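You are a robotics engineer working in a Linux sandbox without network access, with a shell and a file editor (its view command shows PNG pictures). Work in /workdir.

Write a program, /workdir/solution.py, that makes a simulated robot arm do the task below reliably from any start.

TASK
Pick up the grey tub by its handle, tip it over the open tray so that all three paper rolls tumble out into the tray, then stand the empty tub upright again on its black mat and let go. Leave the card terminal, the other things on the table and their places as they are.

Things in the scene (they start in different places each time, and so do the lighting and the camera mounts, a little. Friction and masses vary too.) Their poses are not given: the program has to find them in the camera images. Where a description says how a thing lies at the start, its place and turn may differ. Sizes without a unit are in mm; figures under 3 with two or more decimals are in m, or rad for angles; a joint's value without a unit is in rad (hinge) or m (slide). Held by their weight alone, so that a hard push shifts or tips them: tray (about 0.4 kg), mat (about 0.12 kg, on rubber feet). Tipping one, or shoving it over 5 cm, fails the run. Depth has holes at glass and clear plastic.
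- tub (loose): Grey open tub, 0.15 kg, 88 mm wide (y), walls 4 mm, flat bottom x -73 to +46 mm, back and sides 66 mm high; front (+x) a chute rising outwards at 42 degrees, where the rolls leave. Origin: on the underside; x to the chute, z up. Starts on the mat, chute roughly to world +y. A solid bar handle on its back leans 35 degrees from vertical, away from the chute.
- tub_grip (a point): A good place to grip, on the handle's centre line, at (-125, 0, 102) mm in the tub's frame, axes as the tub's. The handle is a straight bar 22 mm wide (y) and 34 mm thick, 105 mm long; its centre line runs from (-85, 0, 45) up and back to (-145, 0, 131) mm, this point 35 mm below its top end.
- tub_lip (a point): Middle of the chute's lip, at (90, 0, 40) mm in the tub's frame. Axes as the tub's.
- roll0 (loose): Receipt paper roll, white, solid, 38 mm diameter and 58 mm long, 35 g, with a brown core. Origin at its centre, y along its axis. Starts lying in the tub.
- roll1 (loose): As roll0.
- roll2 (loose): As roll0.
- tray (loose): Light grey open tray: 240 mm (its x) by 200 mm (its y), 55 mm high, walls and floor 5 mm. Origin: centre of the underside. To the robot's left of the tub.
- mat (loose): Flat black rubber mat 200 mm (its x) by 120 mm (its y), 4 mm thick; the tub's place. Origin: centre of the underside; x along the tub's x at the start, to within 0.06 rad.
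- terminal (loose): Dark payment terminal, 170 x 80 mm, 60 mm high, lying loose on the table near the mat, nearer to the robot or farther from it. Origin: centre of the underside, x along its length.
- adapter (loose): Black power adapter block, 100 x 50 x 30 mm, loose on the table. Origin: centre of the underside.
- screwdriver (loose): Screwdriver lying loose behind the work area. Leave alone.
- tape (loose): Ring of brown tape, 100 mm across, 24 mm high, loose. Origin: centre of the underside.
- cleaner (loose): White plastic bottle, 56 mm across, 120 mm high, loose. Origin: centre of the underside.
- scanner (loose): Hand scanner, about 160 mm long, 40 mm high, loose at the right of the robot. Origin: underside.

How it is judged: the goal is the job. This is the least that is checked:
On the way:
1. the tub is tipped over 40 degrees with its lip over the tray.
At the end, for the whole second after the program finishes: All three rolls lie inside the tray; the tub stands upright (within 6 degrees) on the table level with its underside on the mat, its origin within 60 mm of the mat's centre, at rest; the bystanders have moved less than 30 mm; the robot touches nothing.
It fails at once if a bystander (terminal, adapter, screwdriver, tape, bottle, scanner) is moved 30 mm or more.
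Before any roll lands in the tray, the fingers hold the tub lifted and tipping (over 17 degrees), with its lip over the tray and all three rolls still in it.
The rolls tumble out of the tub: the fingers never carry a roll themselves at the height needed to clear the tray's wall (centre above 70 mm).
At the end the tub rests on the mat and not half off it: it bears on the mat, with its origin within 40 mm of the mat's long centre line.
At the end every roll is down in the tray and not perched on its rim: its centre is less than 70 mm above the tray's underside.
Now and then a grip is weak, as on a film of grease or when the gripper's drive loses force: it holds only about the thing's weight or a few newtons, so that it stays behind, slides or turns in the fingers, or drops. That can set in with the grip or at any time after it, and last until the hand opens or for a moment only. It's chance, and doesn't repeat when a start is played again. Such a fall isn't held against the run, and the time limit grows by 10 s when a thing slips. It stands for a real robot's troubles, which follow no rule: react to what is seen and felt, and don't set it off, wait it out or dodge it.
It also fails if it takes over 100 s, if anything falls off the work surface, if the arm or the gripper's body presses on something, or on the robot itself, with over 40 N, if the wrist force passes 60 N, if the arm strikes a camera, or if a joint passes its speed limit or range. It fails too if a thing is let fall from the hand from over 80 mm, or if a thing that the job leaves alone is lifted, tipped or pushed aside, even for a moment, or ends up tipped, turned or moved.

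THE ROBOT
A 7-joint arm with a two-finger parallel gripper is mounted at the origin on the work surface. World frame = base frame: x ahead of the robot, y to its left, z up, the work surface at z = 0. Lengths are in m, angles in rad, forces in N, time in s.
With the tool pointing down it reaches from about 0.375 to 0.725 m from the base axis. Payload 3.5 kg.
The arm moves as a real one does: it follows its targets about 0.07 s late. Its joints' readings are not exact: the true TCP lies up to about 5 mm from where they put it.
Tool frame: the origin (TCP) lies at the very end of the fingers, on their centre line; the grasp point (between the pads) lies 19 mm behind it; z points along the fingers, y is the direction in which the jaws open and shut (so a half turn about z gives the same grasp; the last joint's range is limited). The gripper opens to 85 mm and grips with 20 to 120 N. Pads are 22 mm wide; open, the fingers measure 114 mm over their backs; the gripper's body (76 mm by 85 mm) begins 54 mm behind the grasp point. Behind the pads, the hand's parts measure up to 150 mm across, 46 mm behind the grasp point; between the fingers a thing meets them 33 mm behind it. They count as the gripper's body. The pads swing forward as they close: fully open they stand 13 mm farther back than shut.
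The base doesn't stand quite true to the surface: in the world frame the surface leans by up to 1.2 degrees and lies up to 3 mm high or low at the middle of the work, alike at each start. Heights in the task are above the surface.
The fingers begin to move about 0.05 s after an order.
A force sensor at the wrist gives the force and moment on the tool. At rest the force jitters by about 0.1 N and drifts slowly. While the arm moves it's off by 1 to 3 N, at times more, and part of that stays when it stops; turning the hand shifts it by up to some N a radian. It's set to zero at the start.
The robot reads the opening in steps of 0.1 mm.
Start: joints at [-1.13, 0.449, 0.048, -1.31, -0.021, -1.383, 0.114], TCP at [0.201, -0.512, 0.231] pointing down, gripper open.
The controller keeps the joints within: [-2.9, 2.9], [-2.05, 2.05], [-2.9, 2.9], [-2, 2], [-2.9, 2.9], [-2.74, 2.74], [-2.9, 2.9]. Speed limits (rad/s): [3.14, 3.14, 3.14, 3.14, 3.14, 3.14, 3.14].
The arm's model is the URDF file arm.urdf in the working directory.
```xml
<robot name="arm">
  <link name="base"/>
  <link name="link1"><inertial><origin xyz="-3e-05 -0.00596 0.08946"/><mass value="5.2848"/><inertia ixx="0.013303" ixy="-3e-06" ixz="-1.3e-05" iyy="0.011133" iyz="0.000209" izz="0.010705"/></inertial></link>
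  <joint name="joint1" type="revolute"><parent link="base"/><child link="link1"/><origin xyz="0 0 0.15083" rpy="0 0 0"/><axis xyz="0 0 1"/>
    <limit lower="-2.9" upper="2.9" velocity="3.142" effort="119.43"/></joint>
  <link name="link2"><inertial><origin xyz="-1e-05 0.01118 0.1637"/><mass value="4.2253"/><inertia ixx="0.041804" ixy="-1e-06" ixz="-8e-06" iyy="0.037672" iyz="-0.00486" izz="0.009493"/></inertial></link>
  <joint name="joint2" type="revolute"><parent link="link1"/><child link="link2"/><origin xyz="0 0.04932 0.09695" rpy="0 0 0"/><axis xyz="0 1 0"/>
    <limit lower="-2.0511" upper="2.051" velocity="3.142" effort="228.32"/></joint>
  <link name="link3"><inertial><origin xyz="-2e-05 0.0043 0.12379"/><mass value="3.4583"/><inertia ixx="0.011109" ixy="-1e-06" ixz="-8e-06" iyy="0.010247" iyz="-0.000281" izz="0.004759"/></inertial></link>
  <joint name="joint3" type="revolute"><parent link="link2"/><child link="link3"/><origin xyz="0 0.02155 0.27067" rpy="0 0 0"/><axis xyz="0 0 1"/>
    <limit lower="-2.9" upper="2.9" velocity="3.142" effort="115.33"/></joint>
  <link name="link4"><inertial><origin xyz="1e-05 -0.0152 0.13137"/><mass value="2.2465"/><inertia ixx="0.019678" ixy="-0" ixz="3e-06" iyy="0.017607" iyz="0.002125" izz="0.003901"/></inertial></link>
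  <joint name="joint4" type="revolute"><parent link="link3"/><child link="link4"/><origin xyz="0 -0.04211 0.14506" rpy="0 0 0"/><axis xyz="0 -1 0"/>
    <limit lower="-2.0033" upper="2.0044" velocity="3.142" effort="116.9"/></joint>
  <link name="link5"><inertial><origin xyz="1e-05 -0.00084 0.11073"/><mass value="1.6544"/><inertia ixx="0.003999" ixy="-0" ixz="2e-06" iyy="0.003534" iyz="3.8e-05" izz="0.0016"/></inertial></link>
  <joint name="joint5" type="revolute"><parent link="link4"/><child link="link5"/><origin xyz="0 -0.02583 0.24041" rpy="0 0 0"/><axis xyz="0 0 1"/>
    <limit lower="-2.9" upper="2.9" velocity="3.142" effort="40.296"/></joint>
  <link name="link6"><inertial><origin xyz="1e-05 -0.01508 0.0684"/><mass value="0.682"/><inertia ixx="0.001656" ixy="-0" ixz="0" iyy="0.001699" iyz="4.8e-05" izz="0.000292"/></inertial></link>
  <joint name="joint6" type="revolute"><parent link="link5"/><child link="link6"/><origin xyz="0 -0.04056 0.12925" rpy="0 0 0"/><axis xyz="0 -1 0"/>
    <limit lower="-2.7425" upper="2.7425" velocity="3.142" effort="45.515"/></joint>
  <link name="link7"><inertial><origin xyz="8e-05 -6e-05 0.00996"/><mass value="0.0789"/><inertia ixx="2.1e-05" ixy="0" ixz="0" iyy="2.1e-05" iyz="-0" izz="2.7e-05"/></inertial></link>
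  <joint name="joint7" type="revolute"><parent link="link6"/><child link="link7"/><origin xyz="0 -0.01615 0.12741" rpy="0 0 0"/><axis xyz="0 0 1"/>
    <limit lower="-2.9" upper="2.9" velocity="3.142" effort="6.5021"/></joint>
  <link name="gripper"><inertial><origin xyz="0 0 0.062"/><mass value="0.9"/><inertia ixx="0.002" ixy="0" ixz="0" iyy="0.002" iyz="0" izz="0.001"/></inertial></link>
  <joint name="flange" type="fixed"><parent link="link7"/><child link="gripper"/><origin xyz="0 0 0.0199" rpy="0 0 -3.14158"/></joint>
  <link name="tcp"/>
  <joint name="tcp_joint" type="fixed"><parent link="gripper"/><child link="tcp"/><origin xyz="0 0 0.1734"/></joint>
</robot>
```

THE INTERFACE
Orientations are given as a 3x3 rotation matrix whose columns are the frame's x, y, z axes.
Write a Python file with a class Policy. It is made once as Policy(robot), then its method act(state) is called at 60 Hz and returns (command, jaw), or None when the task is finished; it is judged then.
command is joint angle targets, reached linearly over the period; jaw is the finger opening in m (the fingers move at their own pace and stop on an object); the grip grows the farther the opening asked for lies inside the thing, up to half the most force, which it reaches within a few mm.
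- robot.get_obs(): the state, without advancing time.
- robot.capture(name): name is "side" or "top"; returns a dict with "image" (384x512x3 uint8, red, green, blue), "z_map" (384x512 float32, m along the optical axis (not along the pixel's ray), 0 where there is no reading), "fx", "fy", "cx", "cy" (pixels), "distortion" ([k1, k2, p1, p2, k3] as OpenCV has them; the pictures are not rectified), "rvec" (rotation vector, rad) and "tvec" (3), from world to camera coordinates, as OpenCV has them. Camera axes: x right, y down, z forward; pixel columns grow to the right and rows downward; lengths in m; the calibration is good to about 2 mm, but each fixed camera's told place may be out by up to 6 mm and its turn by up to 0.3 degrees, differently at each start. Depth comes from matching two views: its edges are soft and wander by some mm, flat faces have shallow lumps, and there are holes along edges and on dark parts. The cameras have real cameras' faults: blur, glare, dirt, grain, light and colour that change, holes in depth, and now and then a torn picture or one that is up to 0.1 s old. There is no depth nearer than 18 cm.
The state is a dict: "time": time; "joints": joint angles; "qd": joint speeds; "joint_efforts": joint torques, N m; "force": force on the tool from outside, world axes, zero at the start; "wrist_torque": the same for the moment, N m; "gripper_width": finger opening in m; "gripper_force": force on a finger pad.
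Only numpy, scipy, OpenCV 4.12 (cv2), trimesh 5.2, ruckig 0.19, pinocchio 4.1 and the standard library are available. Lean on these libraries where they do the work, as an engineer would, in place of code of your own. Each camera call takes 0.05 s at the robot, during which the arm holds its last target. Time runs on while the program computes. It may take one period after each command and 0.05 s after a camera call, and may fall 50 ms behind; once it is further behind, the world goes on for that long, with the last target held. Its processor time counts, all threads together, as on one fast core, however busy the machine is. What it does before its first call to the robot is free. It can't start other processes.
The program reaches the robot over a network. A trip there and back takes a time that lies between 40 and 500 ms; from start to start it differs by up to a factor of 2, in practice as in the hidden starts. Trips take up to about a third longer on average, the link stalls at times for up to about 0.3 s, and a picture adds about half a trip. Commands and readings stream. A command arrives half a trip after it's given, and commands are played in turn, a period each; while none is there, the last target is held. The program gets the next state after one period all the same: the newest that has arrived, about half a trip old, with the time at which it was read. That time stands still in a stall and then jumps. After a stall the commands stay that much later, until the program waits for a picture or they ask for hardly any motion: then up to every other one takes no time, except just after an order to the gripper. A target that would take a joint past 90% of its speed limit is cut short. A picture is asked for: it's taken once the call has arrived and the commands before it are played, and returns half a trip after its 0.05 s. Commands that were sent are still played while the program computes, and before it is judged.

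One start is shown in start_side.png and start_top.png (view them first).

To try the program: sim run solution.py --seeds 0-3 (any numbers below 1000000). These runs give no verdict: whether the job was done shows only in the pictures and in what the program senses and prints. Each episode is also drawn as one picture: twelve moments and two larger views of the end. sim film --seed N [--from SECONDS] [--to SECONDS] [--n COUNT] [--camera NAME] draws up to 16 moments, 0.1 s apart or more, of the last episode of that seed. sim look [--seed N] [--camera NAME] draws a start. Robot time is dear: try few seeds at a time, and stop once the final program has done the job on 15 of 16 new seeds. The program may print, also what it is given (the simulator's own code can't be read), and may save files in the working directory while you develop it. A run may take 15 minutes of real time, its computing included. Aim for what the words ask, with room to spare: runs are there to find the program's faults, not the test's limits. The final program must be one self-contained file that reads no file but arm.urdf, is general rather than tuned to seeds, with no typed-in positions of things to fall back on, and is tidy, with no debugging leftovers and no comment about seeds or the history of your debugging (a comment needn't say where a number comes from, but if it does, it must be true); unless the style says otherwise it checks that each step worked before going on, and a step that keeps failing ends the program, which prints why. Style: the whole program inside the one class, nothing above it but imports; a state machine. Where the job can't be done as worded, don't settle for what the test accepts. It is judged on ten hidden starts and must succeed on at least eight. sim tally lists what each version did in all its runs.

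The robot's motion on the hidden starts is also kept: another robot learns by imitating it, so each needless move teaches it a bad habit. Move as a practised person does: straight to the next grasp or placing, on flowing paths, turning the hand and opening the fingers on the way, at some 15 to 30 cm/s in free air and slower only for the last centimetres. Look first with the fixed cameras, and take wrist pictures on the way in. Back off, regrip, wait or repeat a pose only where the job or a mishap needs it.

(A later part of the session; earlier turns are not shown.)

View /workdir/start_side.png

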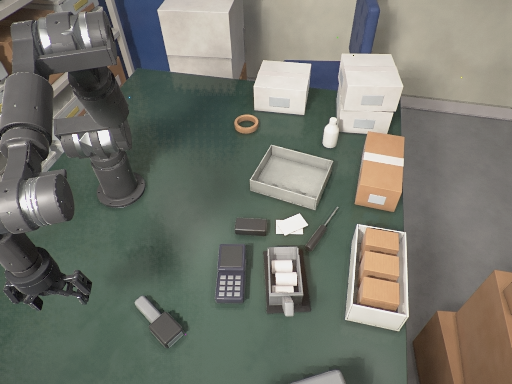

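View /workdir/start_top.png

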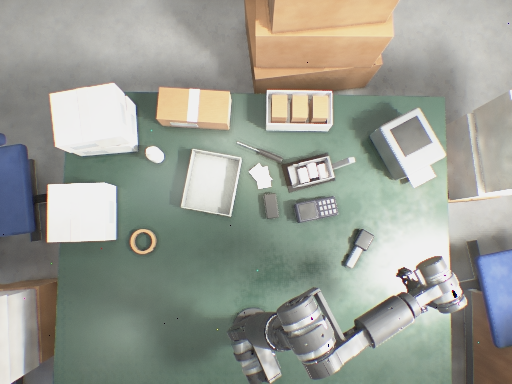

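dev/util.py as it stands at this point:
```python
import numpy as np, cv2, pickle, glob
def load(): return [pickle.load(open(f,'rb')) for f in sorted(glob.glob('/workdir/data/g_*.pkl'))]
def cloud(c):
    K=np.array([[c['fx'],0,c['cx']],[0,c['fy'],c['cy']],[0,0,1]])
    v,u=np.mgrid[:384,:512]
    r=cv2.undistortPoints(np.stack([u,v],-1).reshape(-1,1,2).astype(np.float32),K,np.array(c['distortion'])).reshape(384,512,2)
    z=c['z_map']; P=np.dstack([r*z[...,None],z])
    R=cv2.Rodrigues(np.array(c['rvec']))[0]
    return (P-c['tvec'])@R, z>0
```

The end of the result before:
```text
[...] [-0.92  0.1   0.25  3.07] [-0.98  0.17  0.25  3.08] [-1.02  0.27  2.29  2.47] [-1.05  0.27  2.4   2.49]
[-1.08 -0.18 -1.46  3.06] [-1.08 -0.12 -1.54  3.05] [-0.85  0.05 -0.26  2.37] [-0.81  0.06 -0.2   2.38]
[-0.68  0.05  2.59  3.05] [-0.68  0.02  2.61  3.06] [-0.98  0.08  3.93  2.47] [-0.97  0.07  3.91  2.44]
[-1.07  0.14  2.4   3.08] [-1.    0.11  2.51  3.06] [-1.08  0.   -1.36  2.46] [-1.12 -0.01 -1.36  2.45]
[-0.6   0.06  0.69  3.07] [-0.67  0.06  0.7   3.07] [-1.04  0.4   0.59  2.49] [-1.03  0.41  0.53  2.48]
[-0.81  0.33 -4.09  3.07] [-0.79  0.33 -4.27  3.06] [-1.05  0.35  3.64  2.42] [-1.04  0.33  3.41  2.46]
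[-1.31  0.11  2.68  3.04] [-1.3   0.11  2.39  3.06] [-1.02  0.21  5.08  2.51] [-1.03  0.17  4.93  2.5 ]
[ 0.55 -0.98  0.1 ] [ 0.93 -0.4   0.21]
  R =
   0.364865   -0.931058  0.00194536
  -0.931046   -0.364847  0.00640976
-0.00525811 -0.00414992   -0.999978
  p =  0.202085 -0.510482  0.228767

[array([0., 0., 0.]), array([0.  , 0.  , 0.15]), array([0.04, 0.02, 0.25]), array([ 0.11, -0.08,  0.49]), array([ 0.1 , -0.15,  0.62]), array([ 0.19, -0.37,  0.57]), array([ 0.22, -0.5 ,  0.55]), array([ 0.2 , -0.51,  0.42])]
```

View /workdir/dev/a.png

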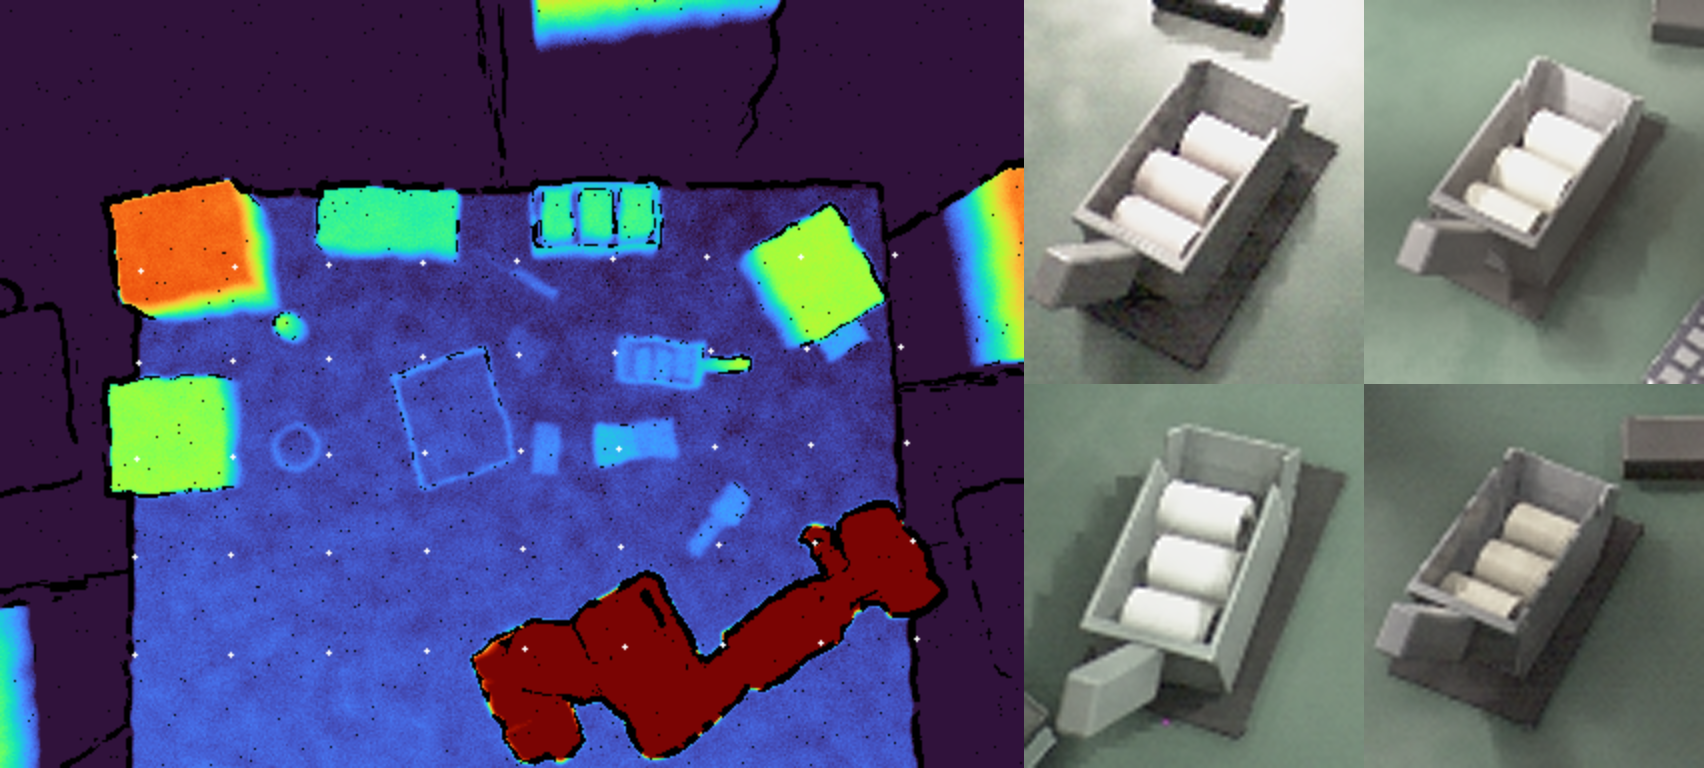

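```bash
cd /workdir/dev; cat > p1.py <<'E'
from util import *
import time
from scipy.spatial.transform import Rotation as Rot
from scipy.optimize import least_squares
D=load()
np.set_printoptions(precision=1,suppress=True,linewidth=170)
# boxes: centre, half, pitch about y (deg)
c,s=np.cos(np.radians(42)),np.sin(np.radians(42))
TUB=[((-13.5,0,2),(59.5,44,2),0),((-71,0,33),(2,44,33),0),((-13.5,42,33),(59.5,2,33),0),((-13.5,-42,33),(59.5,2,33),0),
 ((68-2*s,0,20+2*c),(30,44,2),-42),((68-14*s,42,20+14*c),(30,2,14),-42),((68-14*s,-42,20+14*c),(30,2,14),-42),((-115,0,88),(17,11,52.5),-35)]
TRAY=[((0,0,2.5),(120,100,2.5),0),((117.5,0,27.5),(2.5,100,27.5),0),((-117.5,0,27.5),(2.5,100,27.5),0),((0,97.5,27.5),(120,2.5,27.5),0),((0,-97.5,27.5),(120,2.5,27.5),0)]
def sdf(B,p):
    out=[]
    for c,h,a in B:
        q=abs((p-np.array(c)/1e3)@Rot.from_euler('y',a,degrees=True).as_matrix())-np.array(h)/1e3
        out.append(np.linalg.norm(np.maximum(q,0),axis=-1)+np.minimum(q.max(-1),0))
    return np.min(out,0)
def level(c,mode):
    P,ok=cloud(c); p=P[ok]; p=p[(p[:,0]>.25)&(p[:,0]<.8)&(abs(p[:,1])<.45)&(abs(p[:,2])<.04)]
    A=np.c_[p[:,0]-.5,p[:,1],np.ones(len(p))]; m=np.ones(len(p),bool)
    for t in (.015,.008,.006,.006):
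        w=np.linalg.lstsq(A[m],p[m,2],rcond=None)[0]; r=p[:,2]-A@w; m=abs(r)<t
    R=cv2.Rodrigues(c['rvec'])[0];C=-R.T@c['tvec']
    p=P[ok]
    h=p[:,2]-w[0]*(p[:,0]-.5)-w[1]*p[:,1]-w[2]
    if mode: p=C+(p-C)*(C[2]/(C[2]-w[2]*mode))
    return np.c_[p[:,:2],h],w
G=.004
def hmap(p):
    i=((p[:,0]-.2)/G).astype(int);j=((p[:,1]+.6)/G).astype(int);m=(i>=0)&(i<170)&(j>=0)&(j<300)
    n=np.zeros((170,300),np.float32);s=n.copy();np.add.at(n,(i[m],j[m]),1);np.add.at(s,(i[m],j[m]),np.clip(p[m,2],-.01,.16))
    return cv2.GaussianBlur(s,(0,0),1.2)/(cv2.GaussianBlur(n,(0,0),1.2)+1e-3)
def templ(B,yaw,n=48):
    g=(np.mgrid[-n:n+1,-n:n+1].transpose(1,2,0))*G
    R=Rot.from_euler('z',yaw).as_matrix()[:2,:2]; q=g@R
    if B is TUB:
        x,y=q[...,0],q[...,1]
        h=np.where((abs(y)<.044)&(x>-.073)&(x<.09),.04,0.)
        h=np.where((abs(y)<.011)&(x>-.159)&(x<-.068),np.minimum(.066+(-.07-x)*1.2,.135),h)
        m=(abs(y)<.07)&(x>-.18)&(x<.11)
    else:
        e=np.maximum(abs(q[...,0])-.1175,abs(q[...,1])-.0975); h=np.where(abs(e)<.005,.03,0.); m=e<.02
    h=cv2.GaussianBlur(h.astype(np.float32),(0,0),1.2)
    return h,m.astype(np.float32)
def search(H,B,yaws):
    best=[]
    for y in yaws:
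        h,m=templ(B,y)
        r=cv2.matchTemplate(H,h,cv2.TM_SQDIFF,mask=m)/(h*h*m).sum()
        v,_,l,_=cv2.minMaxLoc(r); best.append((v,.2+(l[1]+48.5)*G,-.6+(l[0]+48.5)*G,y))
    return min(best)
def refine(B,p,x0,z):
    def loc(x,p): return (p-[x[0],x[1],z])@Rot.from_euler('z',x[2]).as_matrix()
    p=p[(p[:,2]>.015)&(np.linalg.norm(p[:,:2]-x0[:2],axis=1)<.2)];q=loc(x0,p)
    m=sdf(B,q)<.015
    if B is TUB: m&=~((abs(q[:,1])<.033)&(q[:,0]>-.062)&(q[:,0]<.055))
    p=p[m]
    return least_squares(lambda x:sdf(B,loc(x,p)),x0,loss='cauchy',f_scale=.003,x_scale=[1,1,10],xtol=1e-4).x
if __name__=='__main__':
  for mode in (0,1):
    E=[]
    for d in D:
        pt,w=level(d['top0'],mode);ps,w2=level(d['side0'],mode);H=hmap(pt)
        a=search(H,TUB,np.radians(np.arange(50,131,5)));b=search(H,TRAY,np.radians(np.arange(-40,41,5)))
        k=np.array([1e3,1e3,57.3])
        t=[refine(TUB,p,np.array(a[1:]),.004)*k for p in (pt,ps,level(d['top1'],mode)[0],level(d['side1'],mode)[0])]
        r=[refine(TRAY,p,np.array(b[1:]),0)*k for p in (pt,ps)]
        if mode==0:print('%.2f %.2f'%(a[0],b[0]),t[0],t[1]-t[0],t[2]-t[0],t[3]-t[1],r[0],r[1]-r[0])
        E.append(np.r_[t[1]-t[0],r[1]-r[0]])
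    print(np.mean(E,0),np.std(E,0))
E
time python3 p1.py
```

```text
0.13 0.46 [ 466.6 -319.3   96.3] [-6.7  5.   0.5] [ 0.1  3.3 -0.4] [ 0.  -0.   0.3] [620.4 143.  -10.1] [-9.8  1.2  1. ]
0.15 0.42 [ 577.7 -291.5   83.7] [ 3.8 -7.2  1.1] [-0.7 -0.9  0.7] [-0.3 -0.7 -0.2] [473.5 138.4  15.2] [  5.7 -12.8   0. ]
0.18 0.68 [ 621.3 -296.9   77.6] [ 0.3  6.  -1.3] [-0.1 -0.3 -1. ] [ 0.  -0.7 -0.2] [412.6 266.2   2. ] [1.6 7.9 0.8]
0.19 0.59 [ 542.8 -321.    89.5] [-1.7  4.7 -0.5] [ 1.   0.4 -2. ] [ 0.   0.8 -0.1] [565.7 246.6 -13.4] [-3.1 -0.9 -0.4]
0.12 0.69 [ 444.8 -219.    71.4] [1.5 0.2 0.7] [-0.4  0.4  0.3] [-0.6  0.8  0.8] [450.9 341.9  -7. ] [-1.  -8.8  1.3]
0.19 0.49 [ 645.6 -209.2   81.2] [ 1.6 -3.2 -0.4] [ 0.3 -0.2 -0.4] [-0.3 -0.7 -0.3] [597.7 236.2 -15.2] [-1.6 -4.2  1.2]
0.10 0.74 [ 405.9 -141.2   82.1] [ 5.7 11.1 -1.8] [ 0.7 -0.3 -1.5] [-0.4  0.2  0.2] [413.7 238.1  -4.6] [ 5.6  4.9 -0.2]
0.21 0.66 [ 399.5 -338.    85.3] [-4.8  3.8  0.4] [0.  0.6 0.4] [0.8 0.8 0.2] [564.  228.2 -13.4] [-4.5 -0.  -0.9]
0.10 0.62 [ 454.6 -285.8   84.1] [-2.1 -3.1 -1.2] [-1.   0.1 -0.8] [ 1.5 -0.6 -0.4] [513.4 263.1   9.5] [-2.1 -6.6  0.4]
0.11 0.57 [ 490.1 -241.3  100.8] [-5.9  2.4 -0.3] [ 0.8 -0.3  0.5] [-1.4 -1.3 -0.5] [647.9 236.1   9.2] [-10.2  -4.4   1. ]
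0.14 0.48 [ 644.8 -153.    99. ] [-3.8  5.5 -1.1] [-0.9  0.7 -0.9] [ 0.4  0.9 -0.2] [571.2 203.  -11.4] [-5.4  4.2 -0.5]
0.10 0.98 [ 435.8 -149.1   77.8] [10.   0.3 -0.3] [0.6 1.  0.4] [-0.5  0.3  0.4] [390.1 282.5 -16.3] [-12.9   2.8   1.7]
[-0.2  2.1 -0.4 -3.2 -1.4  0.4] [4.8 4.8 0.8 5.6 5.9 0.8]
[-0.4  2.8 -0.4 -3.5 -0.8  0.4] [4.6 4.8 0.9 6.2 5.9 0.8]

real	0m17.647s
user	0m17.717s
sys	0m0.373s
```

```bash
cd /workdir/dev; cat > kin.py <<'E'
import numpy as np, pinocchio as pin
from scipy.spatial.transform import Rotation as Rot
np.set_printoptions(precision=2,suppress=True,linewidth=170)
M=pin.buildModelFromUrdf('../arm.urdf');dd=M.createData();F=M.getFrameId('tcp')
q0=np.array([-1.13, 0.449, 0.048, -1.31, -0.021, -1.383, 0.114])
def T(p,yaw=0,pitch=0): return pin.SE3(Rot.from_euler('ZY',[yaw,pitch],degrees=True).as_matrix(),np.array(p,float))
def ik(X,q):
    for i in range(100):
        J=pin.computeFrameJacobian(M,dd,q,F);pin.framesForwardKinematics(M,dd,q)
        e=pin.log6(dd.oMf[F].actInv(X)).vector
        Jp=J.T@np.linalg.inv(J@J.T+1e-4*np.eye(6)); n=np.zeros(7);n[2]=-.3*q[2]
        dq=Jp@e+n-Jp@J@n; q=q+dq*min(1,.2/abs(dq).max())
    return q,np.linalg.norm(e)
def grasp(phi): return T([-.1335,0,.1146],0,180-phi)*T([0,0,.019])
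for x,y,yaw in((.62,-.3,78),(.66,-.33,90),(.645,-.21,81),(.54,-.33,100),(.39,-.14,80),(.39,-.14,100),(.4,-.34,85)):
    for phi in (0,10,20,35):
        print(x,y,yaw,phi,*ik(T([x,y,.004],yaw)*grasp(phi),q0))
print()
for x,y in((.38,.13),(.39,.24),(.39,.35),(.66,.13),(.66,.3)):
  for phi in (0,20,35):
    q=q0
    for th in (10,35,65):
        q,e=ik(T([x,y-.035,.075],90,th)*T([-.09,0,-.04])*grasp(phi),q);print(x,y,phi,th,q,round(e,3))
E
python3 kin.py
```

```text
0.62 -0.3 78 0 [-0.56  1.06  0.   -0.6  -0.   -1.48  1.23] 6.020784917395365e-12
0.62 -0.3 78 10 [-0.62  1.17  0.   -0.35  0.16 -1.68  1.17] 1.13738586496734e-11
0.62 -0.3 78 20 [-0.73  1.25  0.4  -0.15 -0.05 -1.89  1.21] 0.01749889829886854
0.62 -0.3 78 35 [-0.94  1.32  1.72 -0.15 -1.06 -2.15  1.27] 0.051508986720444565
0.66 -0.33 90 0 [-0.79  1.27  1.52 -0.35 -1.41 -1.87  1.14] 0.04844049675530028
0.66 -0.33 90 10 [-0.77  1.28  1.63 -0.17 -1.42 -1.99  1.04] 0.0683680633519003
0.66 -0.33 90 20 [-0.82  1.29  1.75 -0.15 -1.38 -2.09  1.04] 0.08818871253330936
0.66 -0.33 90 35 [-1.02  1.32  1.92 -0.37 -1.16 -2.19  1.25] 0.1291347127941113
0.645 -0.21 81 0 [-0.43  0.98  0.   -0.76 -0.   -1.41  1.3 ] 5.896237958209339e-12
0.645 -0.21 81 10 [-0.5   1.05  0.   -0.6   0.16 -1.55  1.22] 5.669165252368289e-12
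0.645 -0.21 81 20 [-0.56  1.16  0.   -0.39  0.32 -1.72  1.19] 9.01588035490349e-12
0.645 -0.21 81 35 [-0.67  1.31  0.19 -0.13  0.4  -1.95  1.24] 0.012826245446713793
0.54 -0.33 100 0 [-0.61  1.04  0.   -0.63 -0.   -1.47  0.78] 5.378950538717041e-12
0.54 -0.33 100 10 [-0.66  1.32  0.   -0.06  0.12 -1.89  0.77] 1.5473906348491458e-10
0.54 -0.33 100 20 [-0.97  1.26  1.54 -0.39 -1.12 -2.09  0.95] 0.039972844999384104
0.54 -0.33 100 35 [-1.04  1.33  1.85 -0.36 -1.2  -2.3   1.01] 0.07849022543948471
0.39 -0.14 80 0 [-0.52  0.37  0.   -1.82 -0.   -0.95  1.23] 3.885851567105327e-13
0.39 -0.14 80 10 [-0.62  0.43  0.   -1.71  0.18 -1.08  1.03] 3.787191178188279e-13
0.39 -0.14 80 20 [-0.72  0.51  0.   -1.61  0.32 -1.22  0.89] 3.6620496154115356e-13
0.39 -0.14 80 35 [-0.83  0.65  0.   -1.47  0.47 -1.45  0.75] 4.0342447518875007e-13
0.39 -0.14 100 0 [-0.47  0.45  0.   -1.7  -0.   -0.99  0.92] 1.343216083025135e-12
0.39 -0.14 100 10 [-0.55  0.53  0.   -1.55  0.14 -1.17  0.78] 9.11325823448857e-13
0.39 -0.14 100 20 [-0.62  0.63  0.   -1.41  0.25 -1.36  0.69] 7.003732464563555e-13
0.39 -0.14 100 35 [-0.7   0.79  0.   -1.21  0.38 -1.63  0.62] 5.638248660778344e-13
0.4 -0.34 85 0 [-0.8   0.7   0.   -1.27 -0.   -1.17  0.86] 6.631333671225238e-13
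0.4 -0.34 85 10 [-0.86  0.8   0.   -1.08  0.13 -1.38  0.77] 8.684104056163686e-13
0.4 -0.34 85 20 [-0.91  0.92  0.   -0.88  0.23 -1.6   0.72] 8.339523631945857e-13
0.4 -0.34 85 35 [-0.98  1.14  0.   -0.52  0.4  -1.95  0.74] 1.642546813937387e-12

0.38 0.13 0 10 [-0.02  0.13  0.   -1.96 -0.2  -1.05  1.65] 0.0
0.38 0.13 0 35 [ 0.44  0.14  0.   -1.92 -0.56 -1.4   2.2 ] 0.0
0.38 0.13 0 65 [ 0.81  0.46  0.   -1.72 -0.71 -1.87  2.51] 0.0
0.38 0.13 20 10 [-0.28  0.2   0.   -1.82  0.18 -1.17  1.21] 0.0
0.38 0.13 20 35 [ 0.22  0.06  0.   -1.85 -0.26 -1.31  1.87] 0.0
0.38 0.13 20 65 [ 0.73  0.3   0.   -1.7  -0.56 -1.72  2.39] 0.0
0.38 0.13 35 10 [-0.45  0.31  0.   -1.72  0.4  -1.33  0.98] 0.0
0.38 0.13 35 35 [ 0.02  0.05  0.   -1.78 -0.   -1.31  1.59] 0.0
0.38 0.13 35 65 [ 0.63  0.18  0.   -1.68 -0.41 -1.6   2.26] 0.0
0.39 0.24 0 10 [ 0.26  0.15  0.   -1.94 -0.19 -1.1   1.92] 0.0
0.39 0.24 0 35 [ 0.65  0.27  0.   -1.75 -0.47 -1.53  2.34] 0.0
0.39 0.24 0 65 [ 0.93  0.65  0.   -1.4  -0.65 -2.03  2.51] 0.0
0.39 0.24 20 10 [-0.    0.15  0.   -1.88  0.19 -1.12  1.48] 0.0
0.39 0.24 20 35 [ 0.48  0.14  0.   -1.75 -0.24 -1.38  2.11] 0.0
0.39 0.24 20 65 [ 0.87  0.48  0.   -1.42 -0.49 -1.86  2.45] 0.0
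0.39 0.24 35 10 [-0.2   0.22  0.   -1.83  0.46 -1.22  1.18] 0.0
0.39 0.24 35 35 [ 0.3   0.08  0.   -1.75 -0.   -1.31  1.87] 0.0
0.39 0.24 35 65 [ 0.8   0.35  0.   -1.45 -0.36 -1.72  2.39] 0.0
0.39 0.35 0 10 [ 0.52  0.22  0.   -1.85 -0.17 -1.16  2.16] 0.0
0.39 0.35 0 35 [ 0.82  0.42  0.   -1.53 -0.4  -1.66  2.45] 0.0
0.39 0.35 0 65 [ 1.03  0.88  0.   -1.   -0.64 -2.23  2.46] 0.0
0.39 0.35 20 10 [ 0.28  0.15  0.   -1.88  0.19 -1.07  1.76] 0.0
0.39 0.35 20 35 [ 0.69  0.25  0.   -1.61 -0.2  -1.45  2.3 ] 0.0
0.39 0.35 20 65 [ 0.99  0.69  0.   -1.07 -0.45 -2.03  2.49] 0.0
0.39 0.35 35 10 [ 0.07  0.18  0.   -1.88  0.49 -1.1   1.41] 0.0
0.39 0.35 35 35 [ 0.55  0.16  0.   -1.66 -0.   -1.32  2.12] 0.0
0.39 0.35 35 65 [ 0.93  0.55  0.   -1.16 -0.32 -1.86  2.48] 0.0
0.66 0.13 0 10 [-0.01  0.79  0.   -0.96 -0.18 -1.39  1.59] 0.0
0.66 0.13 0 35 [ 0.26  0.81 -0.   -0.91 -0.59 -1.59  1.87] 0.0
0.66 0.13 0 65 [ 0.51  1.1  -0.   -0.61 -1.03 -1.97  1.93] 0.0
0.66 0.13 20 10 [-0.17  0.84  0.   -0.81  0.17 -1.52  1.39] 0.0
0.66 0.13 20 35 [ 0.13  0.77 -0.   -0.82 -0.26 -1.59  1.7 ] 0.0
0.66 0.13 20 65 [ 0.46  0.99 -0.   -0.56 -0.74 -1.91  1.89] 0.0
0.66 0.13 35 10 [-0.28  0.92  0.   -0.68  0.42 -1.65  1.3 ] 0.0
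0.66 0.13 35 35 [ 0.01  0.77 -0.   -0.74  0.   -1.63  1.58] 0.0
0.66 0.13 35 65 [ 0.39  0.92 -0.   -0.54 -0.5  -1.86  1.85] 0.0
0.66 0.3 0 10 [ 0.24  0.81  0.   -0.93 -0.17 -1.45  1.84] 0.0
0.66 0.3 0 35 [ 0.49  1.02 -0.   -0.5  -0.56 -1.88  1.95] 0.0
0.66 0.3 0 65 [ 0.62  1.28  0.94 -0.15 -2.16 -2.29  1.67] 0.105
0.66 0.3 20 10 [ 0.09  0.78  0.   -0.92  0.18 -1.43  1.63] 0.0
0.66 0.3 20 35 [ 0.37  0.88 -0.   -0.61 -0.25 -1.74  1.91] 0.0
0.66 0.3 20 65 [ 0.45  1.12  1.2  -0.36 -1.89 -2.33  1.93] 0.076
0.66 0.3 35 10 [-0.03  0.8   0.   -0.91  0.44 -1.46  1.48] 0.0
0.66 0.3 35 35 [ 0.27  0.81 -0.   -0.67  0.   -1.66  1.84] 0.0
0.66 0.3 35 65 [ 0.35  1.05  1.32 -0.38 -1.68 -2.28  2.04] 0.052
```

```bash
cd /workdir/dev; cat > base.py <<'E'
import numpy as np, cv2, pinocchio as pin, pickle, time
from scipy.spatial.transform import Rotation as Rot
from scipy.optimize import least_squares
c,s=np.cos(np.radians(42)),np.sin(np.radians(42))
TUB=[((-13.5,0,2),(59.5,44,2),0),((-71,0,33),(2,44,33),0),((-13.5,42,33),(59.5,2,33),0),((-13.5,-42,33),(59.5,2,33),0),
 ((68-2*s,0,20+2*c),(30,44,2),-42),((68-14*s,42,20+14*c),(30,2,14),-42),((68-14*s,-42,20+14*c),(30,2,14),-42),((-115,0,88),(17,11,52.5),-35)]
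TRAY=[((0,0,2.5),(120,100,2.5),0),((117.5,0,27.5),(2.5,100,27.5),0),((-117.5,0,27.5),(2.5,100,27.5),0),((0,97.5,27.5),(120,2.5,27.5),0),((0,-97.5,27.5),(120,2.5,27.5),0)]
def sdf(B,p):
    out=[]
    for c,h,a in B:
        q=abs((p-np.array(c)/1e3)@Rot.from_euler('y',a,degrees=True).as_matrix())-np.array(h)/1e3
        out.append(np.linalg.norm(np.maximum(q,0),axis=-1)+np.minimum(q.max(-1),0))
    return np.min(out,0)
def cloud(c):
    K=np.array([[c['fx'],0,c['cx']],[0,c['fy'],c['cy']],[0,0,1]])
    v,u=np.mgrid[:384,:512]
    r=cv2.undistortPoints(np.stack([u,v],-1).reshape(-1,1,2).astype(np.float32),K,np.array(c['distortion'])).reshape(384,512,2)
    z=c['z_map']; P=np.dstack([r*z[...,None],z])
    return (P-c['tvec'])@cv2.Rodrigues(np.array(c['rvec']))[0], z>0
def level(c):
    P,ok=cloud(c); p=P[ok]; p=p[(p[:,0]>.25)&(p[:,0]<.8)&(abs(p[:,1])<.45)&(abs(p[:,2])<.04)][::4]
    A=np.c_[p[:,0]-.5,p[:,1],np.ones(len(p))]; m=np.ones(len(p),bool)
    for t in (.015,.008,.006,.006):
        w=np.linalg.lstsq(A[m],p[m,2],rcond=None)[0]; r=p[:,2]-A@w; m=abs(r)<t
    p=P[ok]; h=p[:,2]-w[0]*(p[:,0]-.5)-w[1]*p[:,1]-w[2]
    return np.c_[p[:,:2]+np.outer(h,w[:2]),h],w
G=.005
def hmap(p):
    i=((p[:,0]-.15)/G).astype(int);j=((p[:,1]+.62)/G).astype(int);m=(i>=0)&(i<150)&(j>=0)&(j<248)
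    k=i[m]*248+j[m]
    n=np.bincount(k,None,150*248).reshape(150,248).astype(np.float32);s=np.bincount(k,np.clip(p[m,2],-.01,.16),150*248).reshape(150,248).astype(np.float32)
    return cv2.GaussianBlur(s,(0,0),1.)/(cv2.GaussianBlur(n,(0,0),1.)+1e-3)
def templ(B,yaw,n=38):
    g=(np.mgrid[-n:n+1,-n:n+1].transpose(1,2,0))*G
    R=Rot.from_euler('z',yaw).as_matrix()[:2,:2]; q=g@R
    if B is TUB:
        x,y=q[...,0],q[...,1]
        h=np.where((abs(y)<.044)&(x>-.073)&(x<.09),.04,0.)
        h=np.where((abs(y)<.011)&(x>-.159)&(x<-.068),np.minimum(.066+(-.07-x)*1.2,.135),h)
        m=(abs(y)<.07)&(x>-.18)&(x<.11)
    else:
        e=np.maximum(abs(q[...,0])-.1175,abs(q[...,1])-.0975); h=np.where(abs(e)<.005,.03,0.); m=e<.012
    return cv2.GaussianBlur(h.astype(np.float32),(0,0),1.),m.astype(np.float32)
def search(H,B,yaws):
    best=[]
    for y in yaws:
        h,m=templ(B,y)
        r=cv2.matchTemplate(H,h,cv2.TM_SQDIFF,mask=m)/(h*h*m).sum()
        v,_,l,_=cv2.minMaxLoc(r); best.append((v,.15+(l[1]+38.5)*G,-.62+(l[0]+38.5)*G,y))
    return min(best)
def refine(B,p,x0,z):
    def loc(x,p): return (p-[x[0],x[1],z])@Rot.from_euler('z',x[2]).as_matrix()
    p=p[(p[:,2]>.015)&(np.linalg.norm(p[:,:2]-x0[:2],axis=1)<.2)];q=loc(x0,p)
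    m=sdf(B,q)<.015
    if B is TUB: m&=~((abs(q[:,1])<.033)&(q[:,0]>-.062)&(q[:,0]<.055))
    p=p[m]
    return least_squares(lambda x:sdf(B,loc(x,p)),x0,loss='cauchy',f_scale=.003,x_scale=[1,1,10],xtol=1e-3).x
def T(p,yaw=0,pitch=0): return pin.SE3(Rot.from_euler('ZY',[yaw,pitch]).as_matrix(),np.array(p,float))
def ease(u):
    u=np.clip(u,0,1); return u**3*(10-15*u+6*u*u)
class Policy:
    def __init__(s,robot):
        s.r=robot; s.M=pin.buildModelFromUrdf('/workdir/arm.urdf'); s.d=s.M.createData(); s.F=s.M.getFrameId('tcp')
        s.g=s.run(); s.log=[]; s.tag='look'; s.pics={}
    def ik(s,X,q,n=2):
        X=s.W*X
        for i in range(n):
            J=pin.computeFrameJacobian(s.M,s.d,q,s.F);pin.framesForwardKinematics(s.M,s.d,q)
            e=pin.log6(s.d.oMf[s.F].actInv(X)).vector
            Jp=J.T@np.linalg.inv(J@J.T+1e-4*np.eye(6)); nn=np.zeros(7);nn[2]=-.01*q[2]
            dq=Jp@e+nn-Jp@J@nn; q=q+dq*min(1,.2/abs(dq).max())
        return q,np.linalg.norm(e)
    def act(s,st):
        s.st=st; c=next(s.g,None); s.log.append((s.tag,st,c))
        if c is None: pickle.dump((s.log,s.pics,s.info),open('/workdir/data/b_%d.pkl'%time.time_ns(),'wb'))
        return c
    def go(s,f,dur,jaw):
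        for t in np.arange(1,int(dur*60)+2)/60:
            s.q=s.ik(f(t),s.q)[0]; yield s.q,jaw
    def run(s):
        s.q=s.st['joints'].copy()
        s.pics['0']=a,b=s.r.capture('top'),s.r.capture('side')
        (pt,w),(ps,w2)=level(a),level(b); H=hmap(pt); w=(w+w2)/2
        s.W=T([.5,0,0])*pin.SE3(pin.exp3(np.array([w[1],-w[0],0])),np.zeros(3))*T([-.5,0,0])
        a=search(H,TUB,np.radians(np.arange(60,121,7.5)));b=search(np.minimum(H,.04),TRAY,np.radians(np.arange(-24,25,6)))
        tub=np.mean([refine(TUB,p,np.array(a[1:]),.004) for p in(pt,ps)],0); tray=np.mean([refine(TRAY,p,np.array(b[1:]),0) for p in(pt,ps)],0)
        X=T([*tub[:2],.004],tub[2]); L=T([-.09,0,-.04])
        for phi in (25,15,5,-5):
            hold=T([-.1335,0,.1146],0,np.pi-np.radians(phi))*T([0,0,.019]); q,e=s.ik(X*hold,s.q,40)
            if e<1e-3 and q[3]<-.55: break
        yaw=np.pi/2+.6*np.arctan2(tray[1],tray[0])
        print(a[0],b[0],tub,tray,phi,s.r.get_obs()['time']); s.info=dict(tub=tub,tray=tray,phi=phi,hold=hold.homogeneous,W=s.W.homogeneous)
        pin.framesForwardKinematics(s.M,s.d,s.q); A=s.W.actInv(s.d.oMf[s.F]); B=X*hold; pre=B*T([0,0,-.08])
        D=np.linalg.norm(pre.translation-A.translation)/.22+.3; rv=pin.log3(A.rotation.T@B.rotation)
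        s.tag='reach'
        yield from s.go(lambda t:pin.SE3(A.rotation@pin.exp3(rv*ease(t/D)),A.translation+(pre.translation-A.translation)*ease(t/D)+(B.translation-pre.translation)*ease((t-D+.6)/1.1)),D+.5,.065)
        s.tag='grip'
        for i in range(50): yield s.q,0.
        p0=np.r_[(X*L.inverse()).translation,tub[2],0]
        p1=np.r_[tray[:2]-.035*np.array([np.cos(yaw),np.sin(yaw)]),.12,yaw,0]
        D=np.linalg.norm(p1[:2]-p0[:2])/.22+.3
        def pose(p): return T(p[:3],p[3],p[4])*L*hold
        up=np.array([0,0,p1[2]-p0[2],0,0]); tip=np.array([0,0,-.045,0,np.radians(62)])
        s.tag='carry'
        yield from s.go(lambda t:pose(p0+up*ease(t/.9)+(p1-p0-up)*ease((t-.35)/D)+tip*ease((t-D+.2)/2.)),D+1.8+.4,0.)
        s.tag='back'
        yield from s.go(lambda t:pose(p1+tip*(1-ease(t/1.5))-(p1-p0-up)*ease((t-.6)/D)-up*ease((t-D)/1.2)),D+1.3,0.)
        s.tag='open'
        for i in range(25): yield s.q,.065
        s.tag='away'
        yield from s.go(lambda t:B*T([0,0,-.09*ease(t/.8)]),.9,.065)
        s.pics['1']=s.r.capture('top'),s.r.capture('side')
E
cd ..; time sim run dev/base.py --seeds 0-3; ls pics
```

```text
seed 0: ran (14.55 s, 0.18 s of it while the program computed)
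  peaks (forces smoothed over 0.04 s; joint_speed as a share of its limit): {'wrist_N': 3.68, 'joint_speed': 0.38}
  printed:
    0.12907418608665466 0.44153496623039246 [ 0.46098988 -0.31716935  1.69105246] [ 0.6150272   0.14370269 -0.16893909] 15 0.7083
seed 1: ran (14.71 s, 0.14 s of it while the program computed)
  peaks (forces smoothed over 0.04 s; joint_speed as a share of its limit): {'wrist_N': 6.46, 'joint_speed': 0.49}
  printed:
    0.15732544660568237 0.46024221181869507 [ 0.58031643 -0.29333031  1.45515552] [0.47571222 0.13168595 0.28177394] 5 0.725
seed 2: ran (16.21 s, 0.35 s of it while the program computed)
  peaks (forces smoothed over 0.04 s; joint_speed as a share of its limit): {'wrist_N': 4.96, 'joint_speed': 0.37}
  printed:
    0.16531707346439362 0.5139439702033997 [ 0.54106539 -0.31927519  1.55547668] [ 0.5646175   0.24621324 -0.23213671] 5 1.0667
seed 3: ran (16.18 s, 0.13 s of it while the program computed)
  peaks (forces smoothed over 0.04 s; joint_speed as a share of its limit): {'wrist_N': 4.29, 'joint_speed': 0.88}
  printed:
    0.19932875037193298 0.5382117629051208 [ 0.62323061 -0.29632272  1.31546581] [0.41289862 0.2701124  0.03928509] 5 0.65
seed 0 drawn, picture: /workdir/pics/film_18_0.png
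seed 1 drawn, picture: /workdir/pics/film_18_1.png
seed 2 drawn, picture: /workdir/pics/film_18_2.png
seed 3 drawn, picture: /workdir/pics/film_18_3.png
4 run
film_18_0.png
film_18_1.png
film_18_2.png
film_18_3.png

real	0m32.729s
user	0m0.034s
sys	0m0.004s
```

View /workdir/pics/film_18_0.png

```bash
cd /workdir/dev; cat > plot.py <<'E'
import numpy as np, cv2, pickle, glob, sys
def plot(series,lo,hi,t,w=480,h=200,title='',marks=()):
    im=np.full((h,w,3),255,np.uint8); X=lambda a:((a-t[0])/(t[-1]-t[0])*(w-1)).astype(int); Y=lambda a:((hi-np.clip(a,lo,hi))/(hi-lo)*(h-1)).astype(int)
    for v in np.linspace(lo,hi,9): cv2.line(im,(0,int(Y(v))),(w,int(Y(v))),(225,225,225))
    for tt,n in marks: cv2.line(im,(int(X(np.array(tt))),0),(int(X(np.array(tt))),h),(180,180,180)); cv2.putText(im,n,(int(X(np.array(tt))),h-4),0,.35,(0,0,0))
    for s,c in zip(series,((0,0,255),(0,160,0),(255,0,0),(0,0,0))): cv2.polylines(im,[np.c_[X(t),Y(s)].astype(np.int32)],False,c)
    cv2.putText(im,'%s [%g,%g]'%(title,lo,hi),(2,12),0,.45,(0,0,0)); cv2.rectangle(im,(0,0),(w-1,h-1),(0,0,0)); return im
if __name__=='__main__':
  import pinocchio as pin
  M=pin.buildModelFromUrdf('/workdir/arm.urdf');dd=M.createData();F=M.getFrameId('tcp')
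  rows=[];ends=[]
  for f in sorted(glob.glob('/workdir/data/b_*.pkl'))[-int(sys.argv[1]):]:
    log,pics,info=pickle.load(open(f,'rb'))
    g=lambda k:np.array([l[1][k] for l in log]); t=g('time'); mk=[(t[i],log[i][0]) for i in range(1,len(log)) if log[i][0]!=log[i-1][0]]
    rows.append(np.hstack([plot(g('force').T,-6,6,t,title='F',marks=mk),plot(g('wrist_torque').T,-.6,.6,t,title='M',marks=mk),plot([g('gripper_force'),g('gripper_width')*1e3],0,80,t,title='grip',marks=mk),cv2.resize(pics['1'][0]['image'][100:260,150:390,::-1],(300,200))]))
  cv2.imwrite('/workdir/dev/a.png',np.vstack(rows))
E
python3 plot.py 4
```

View /workdir/dev/a.png

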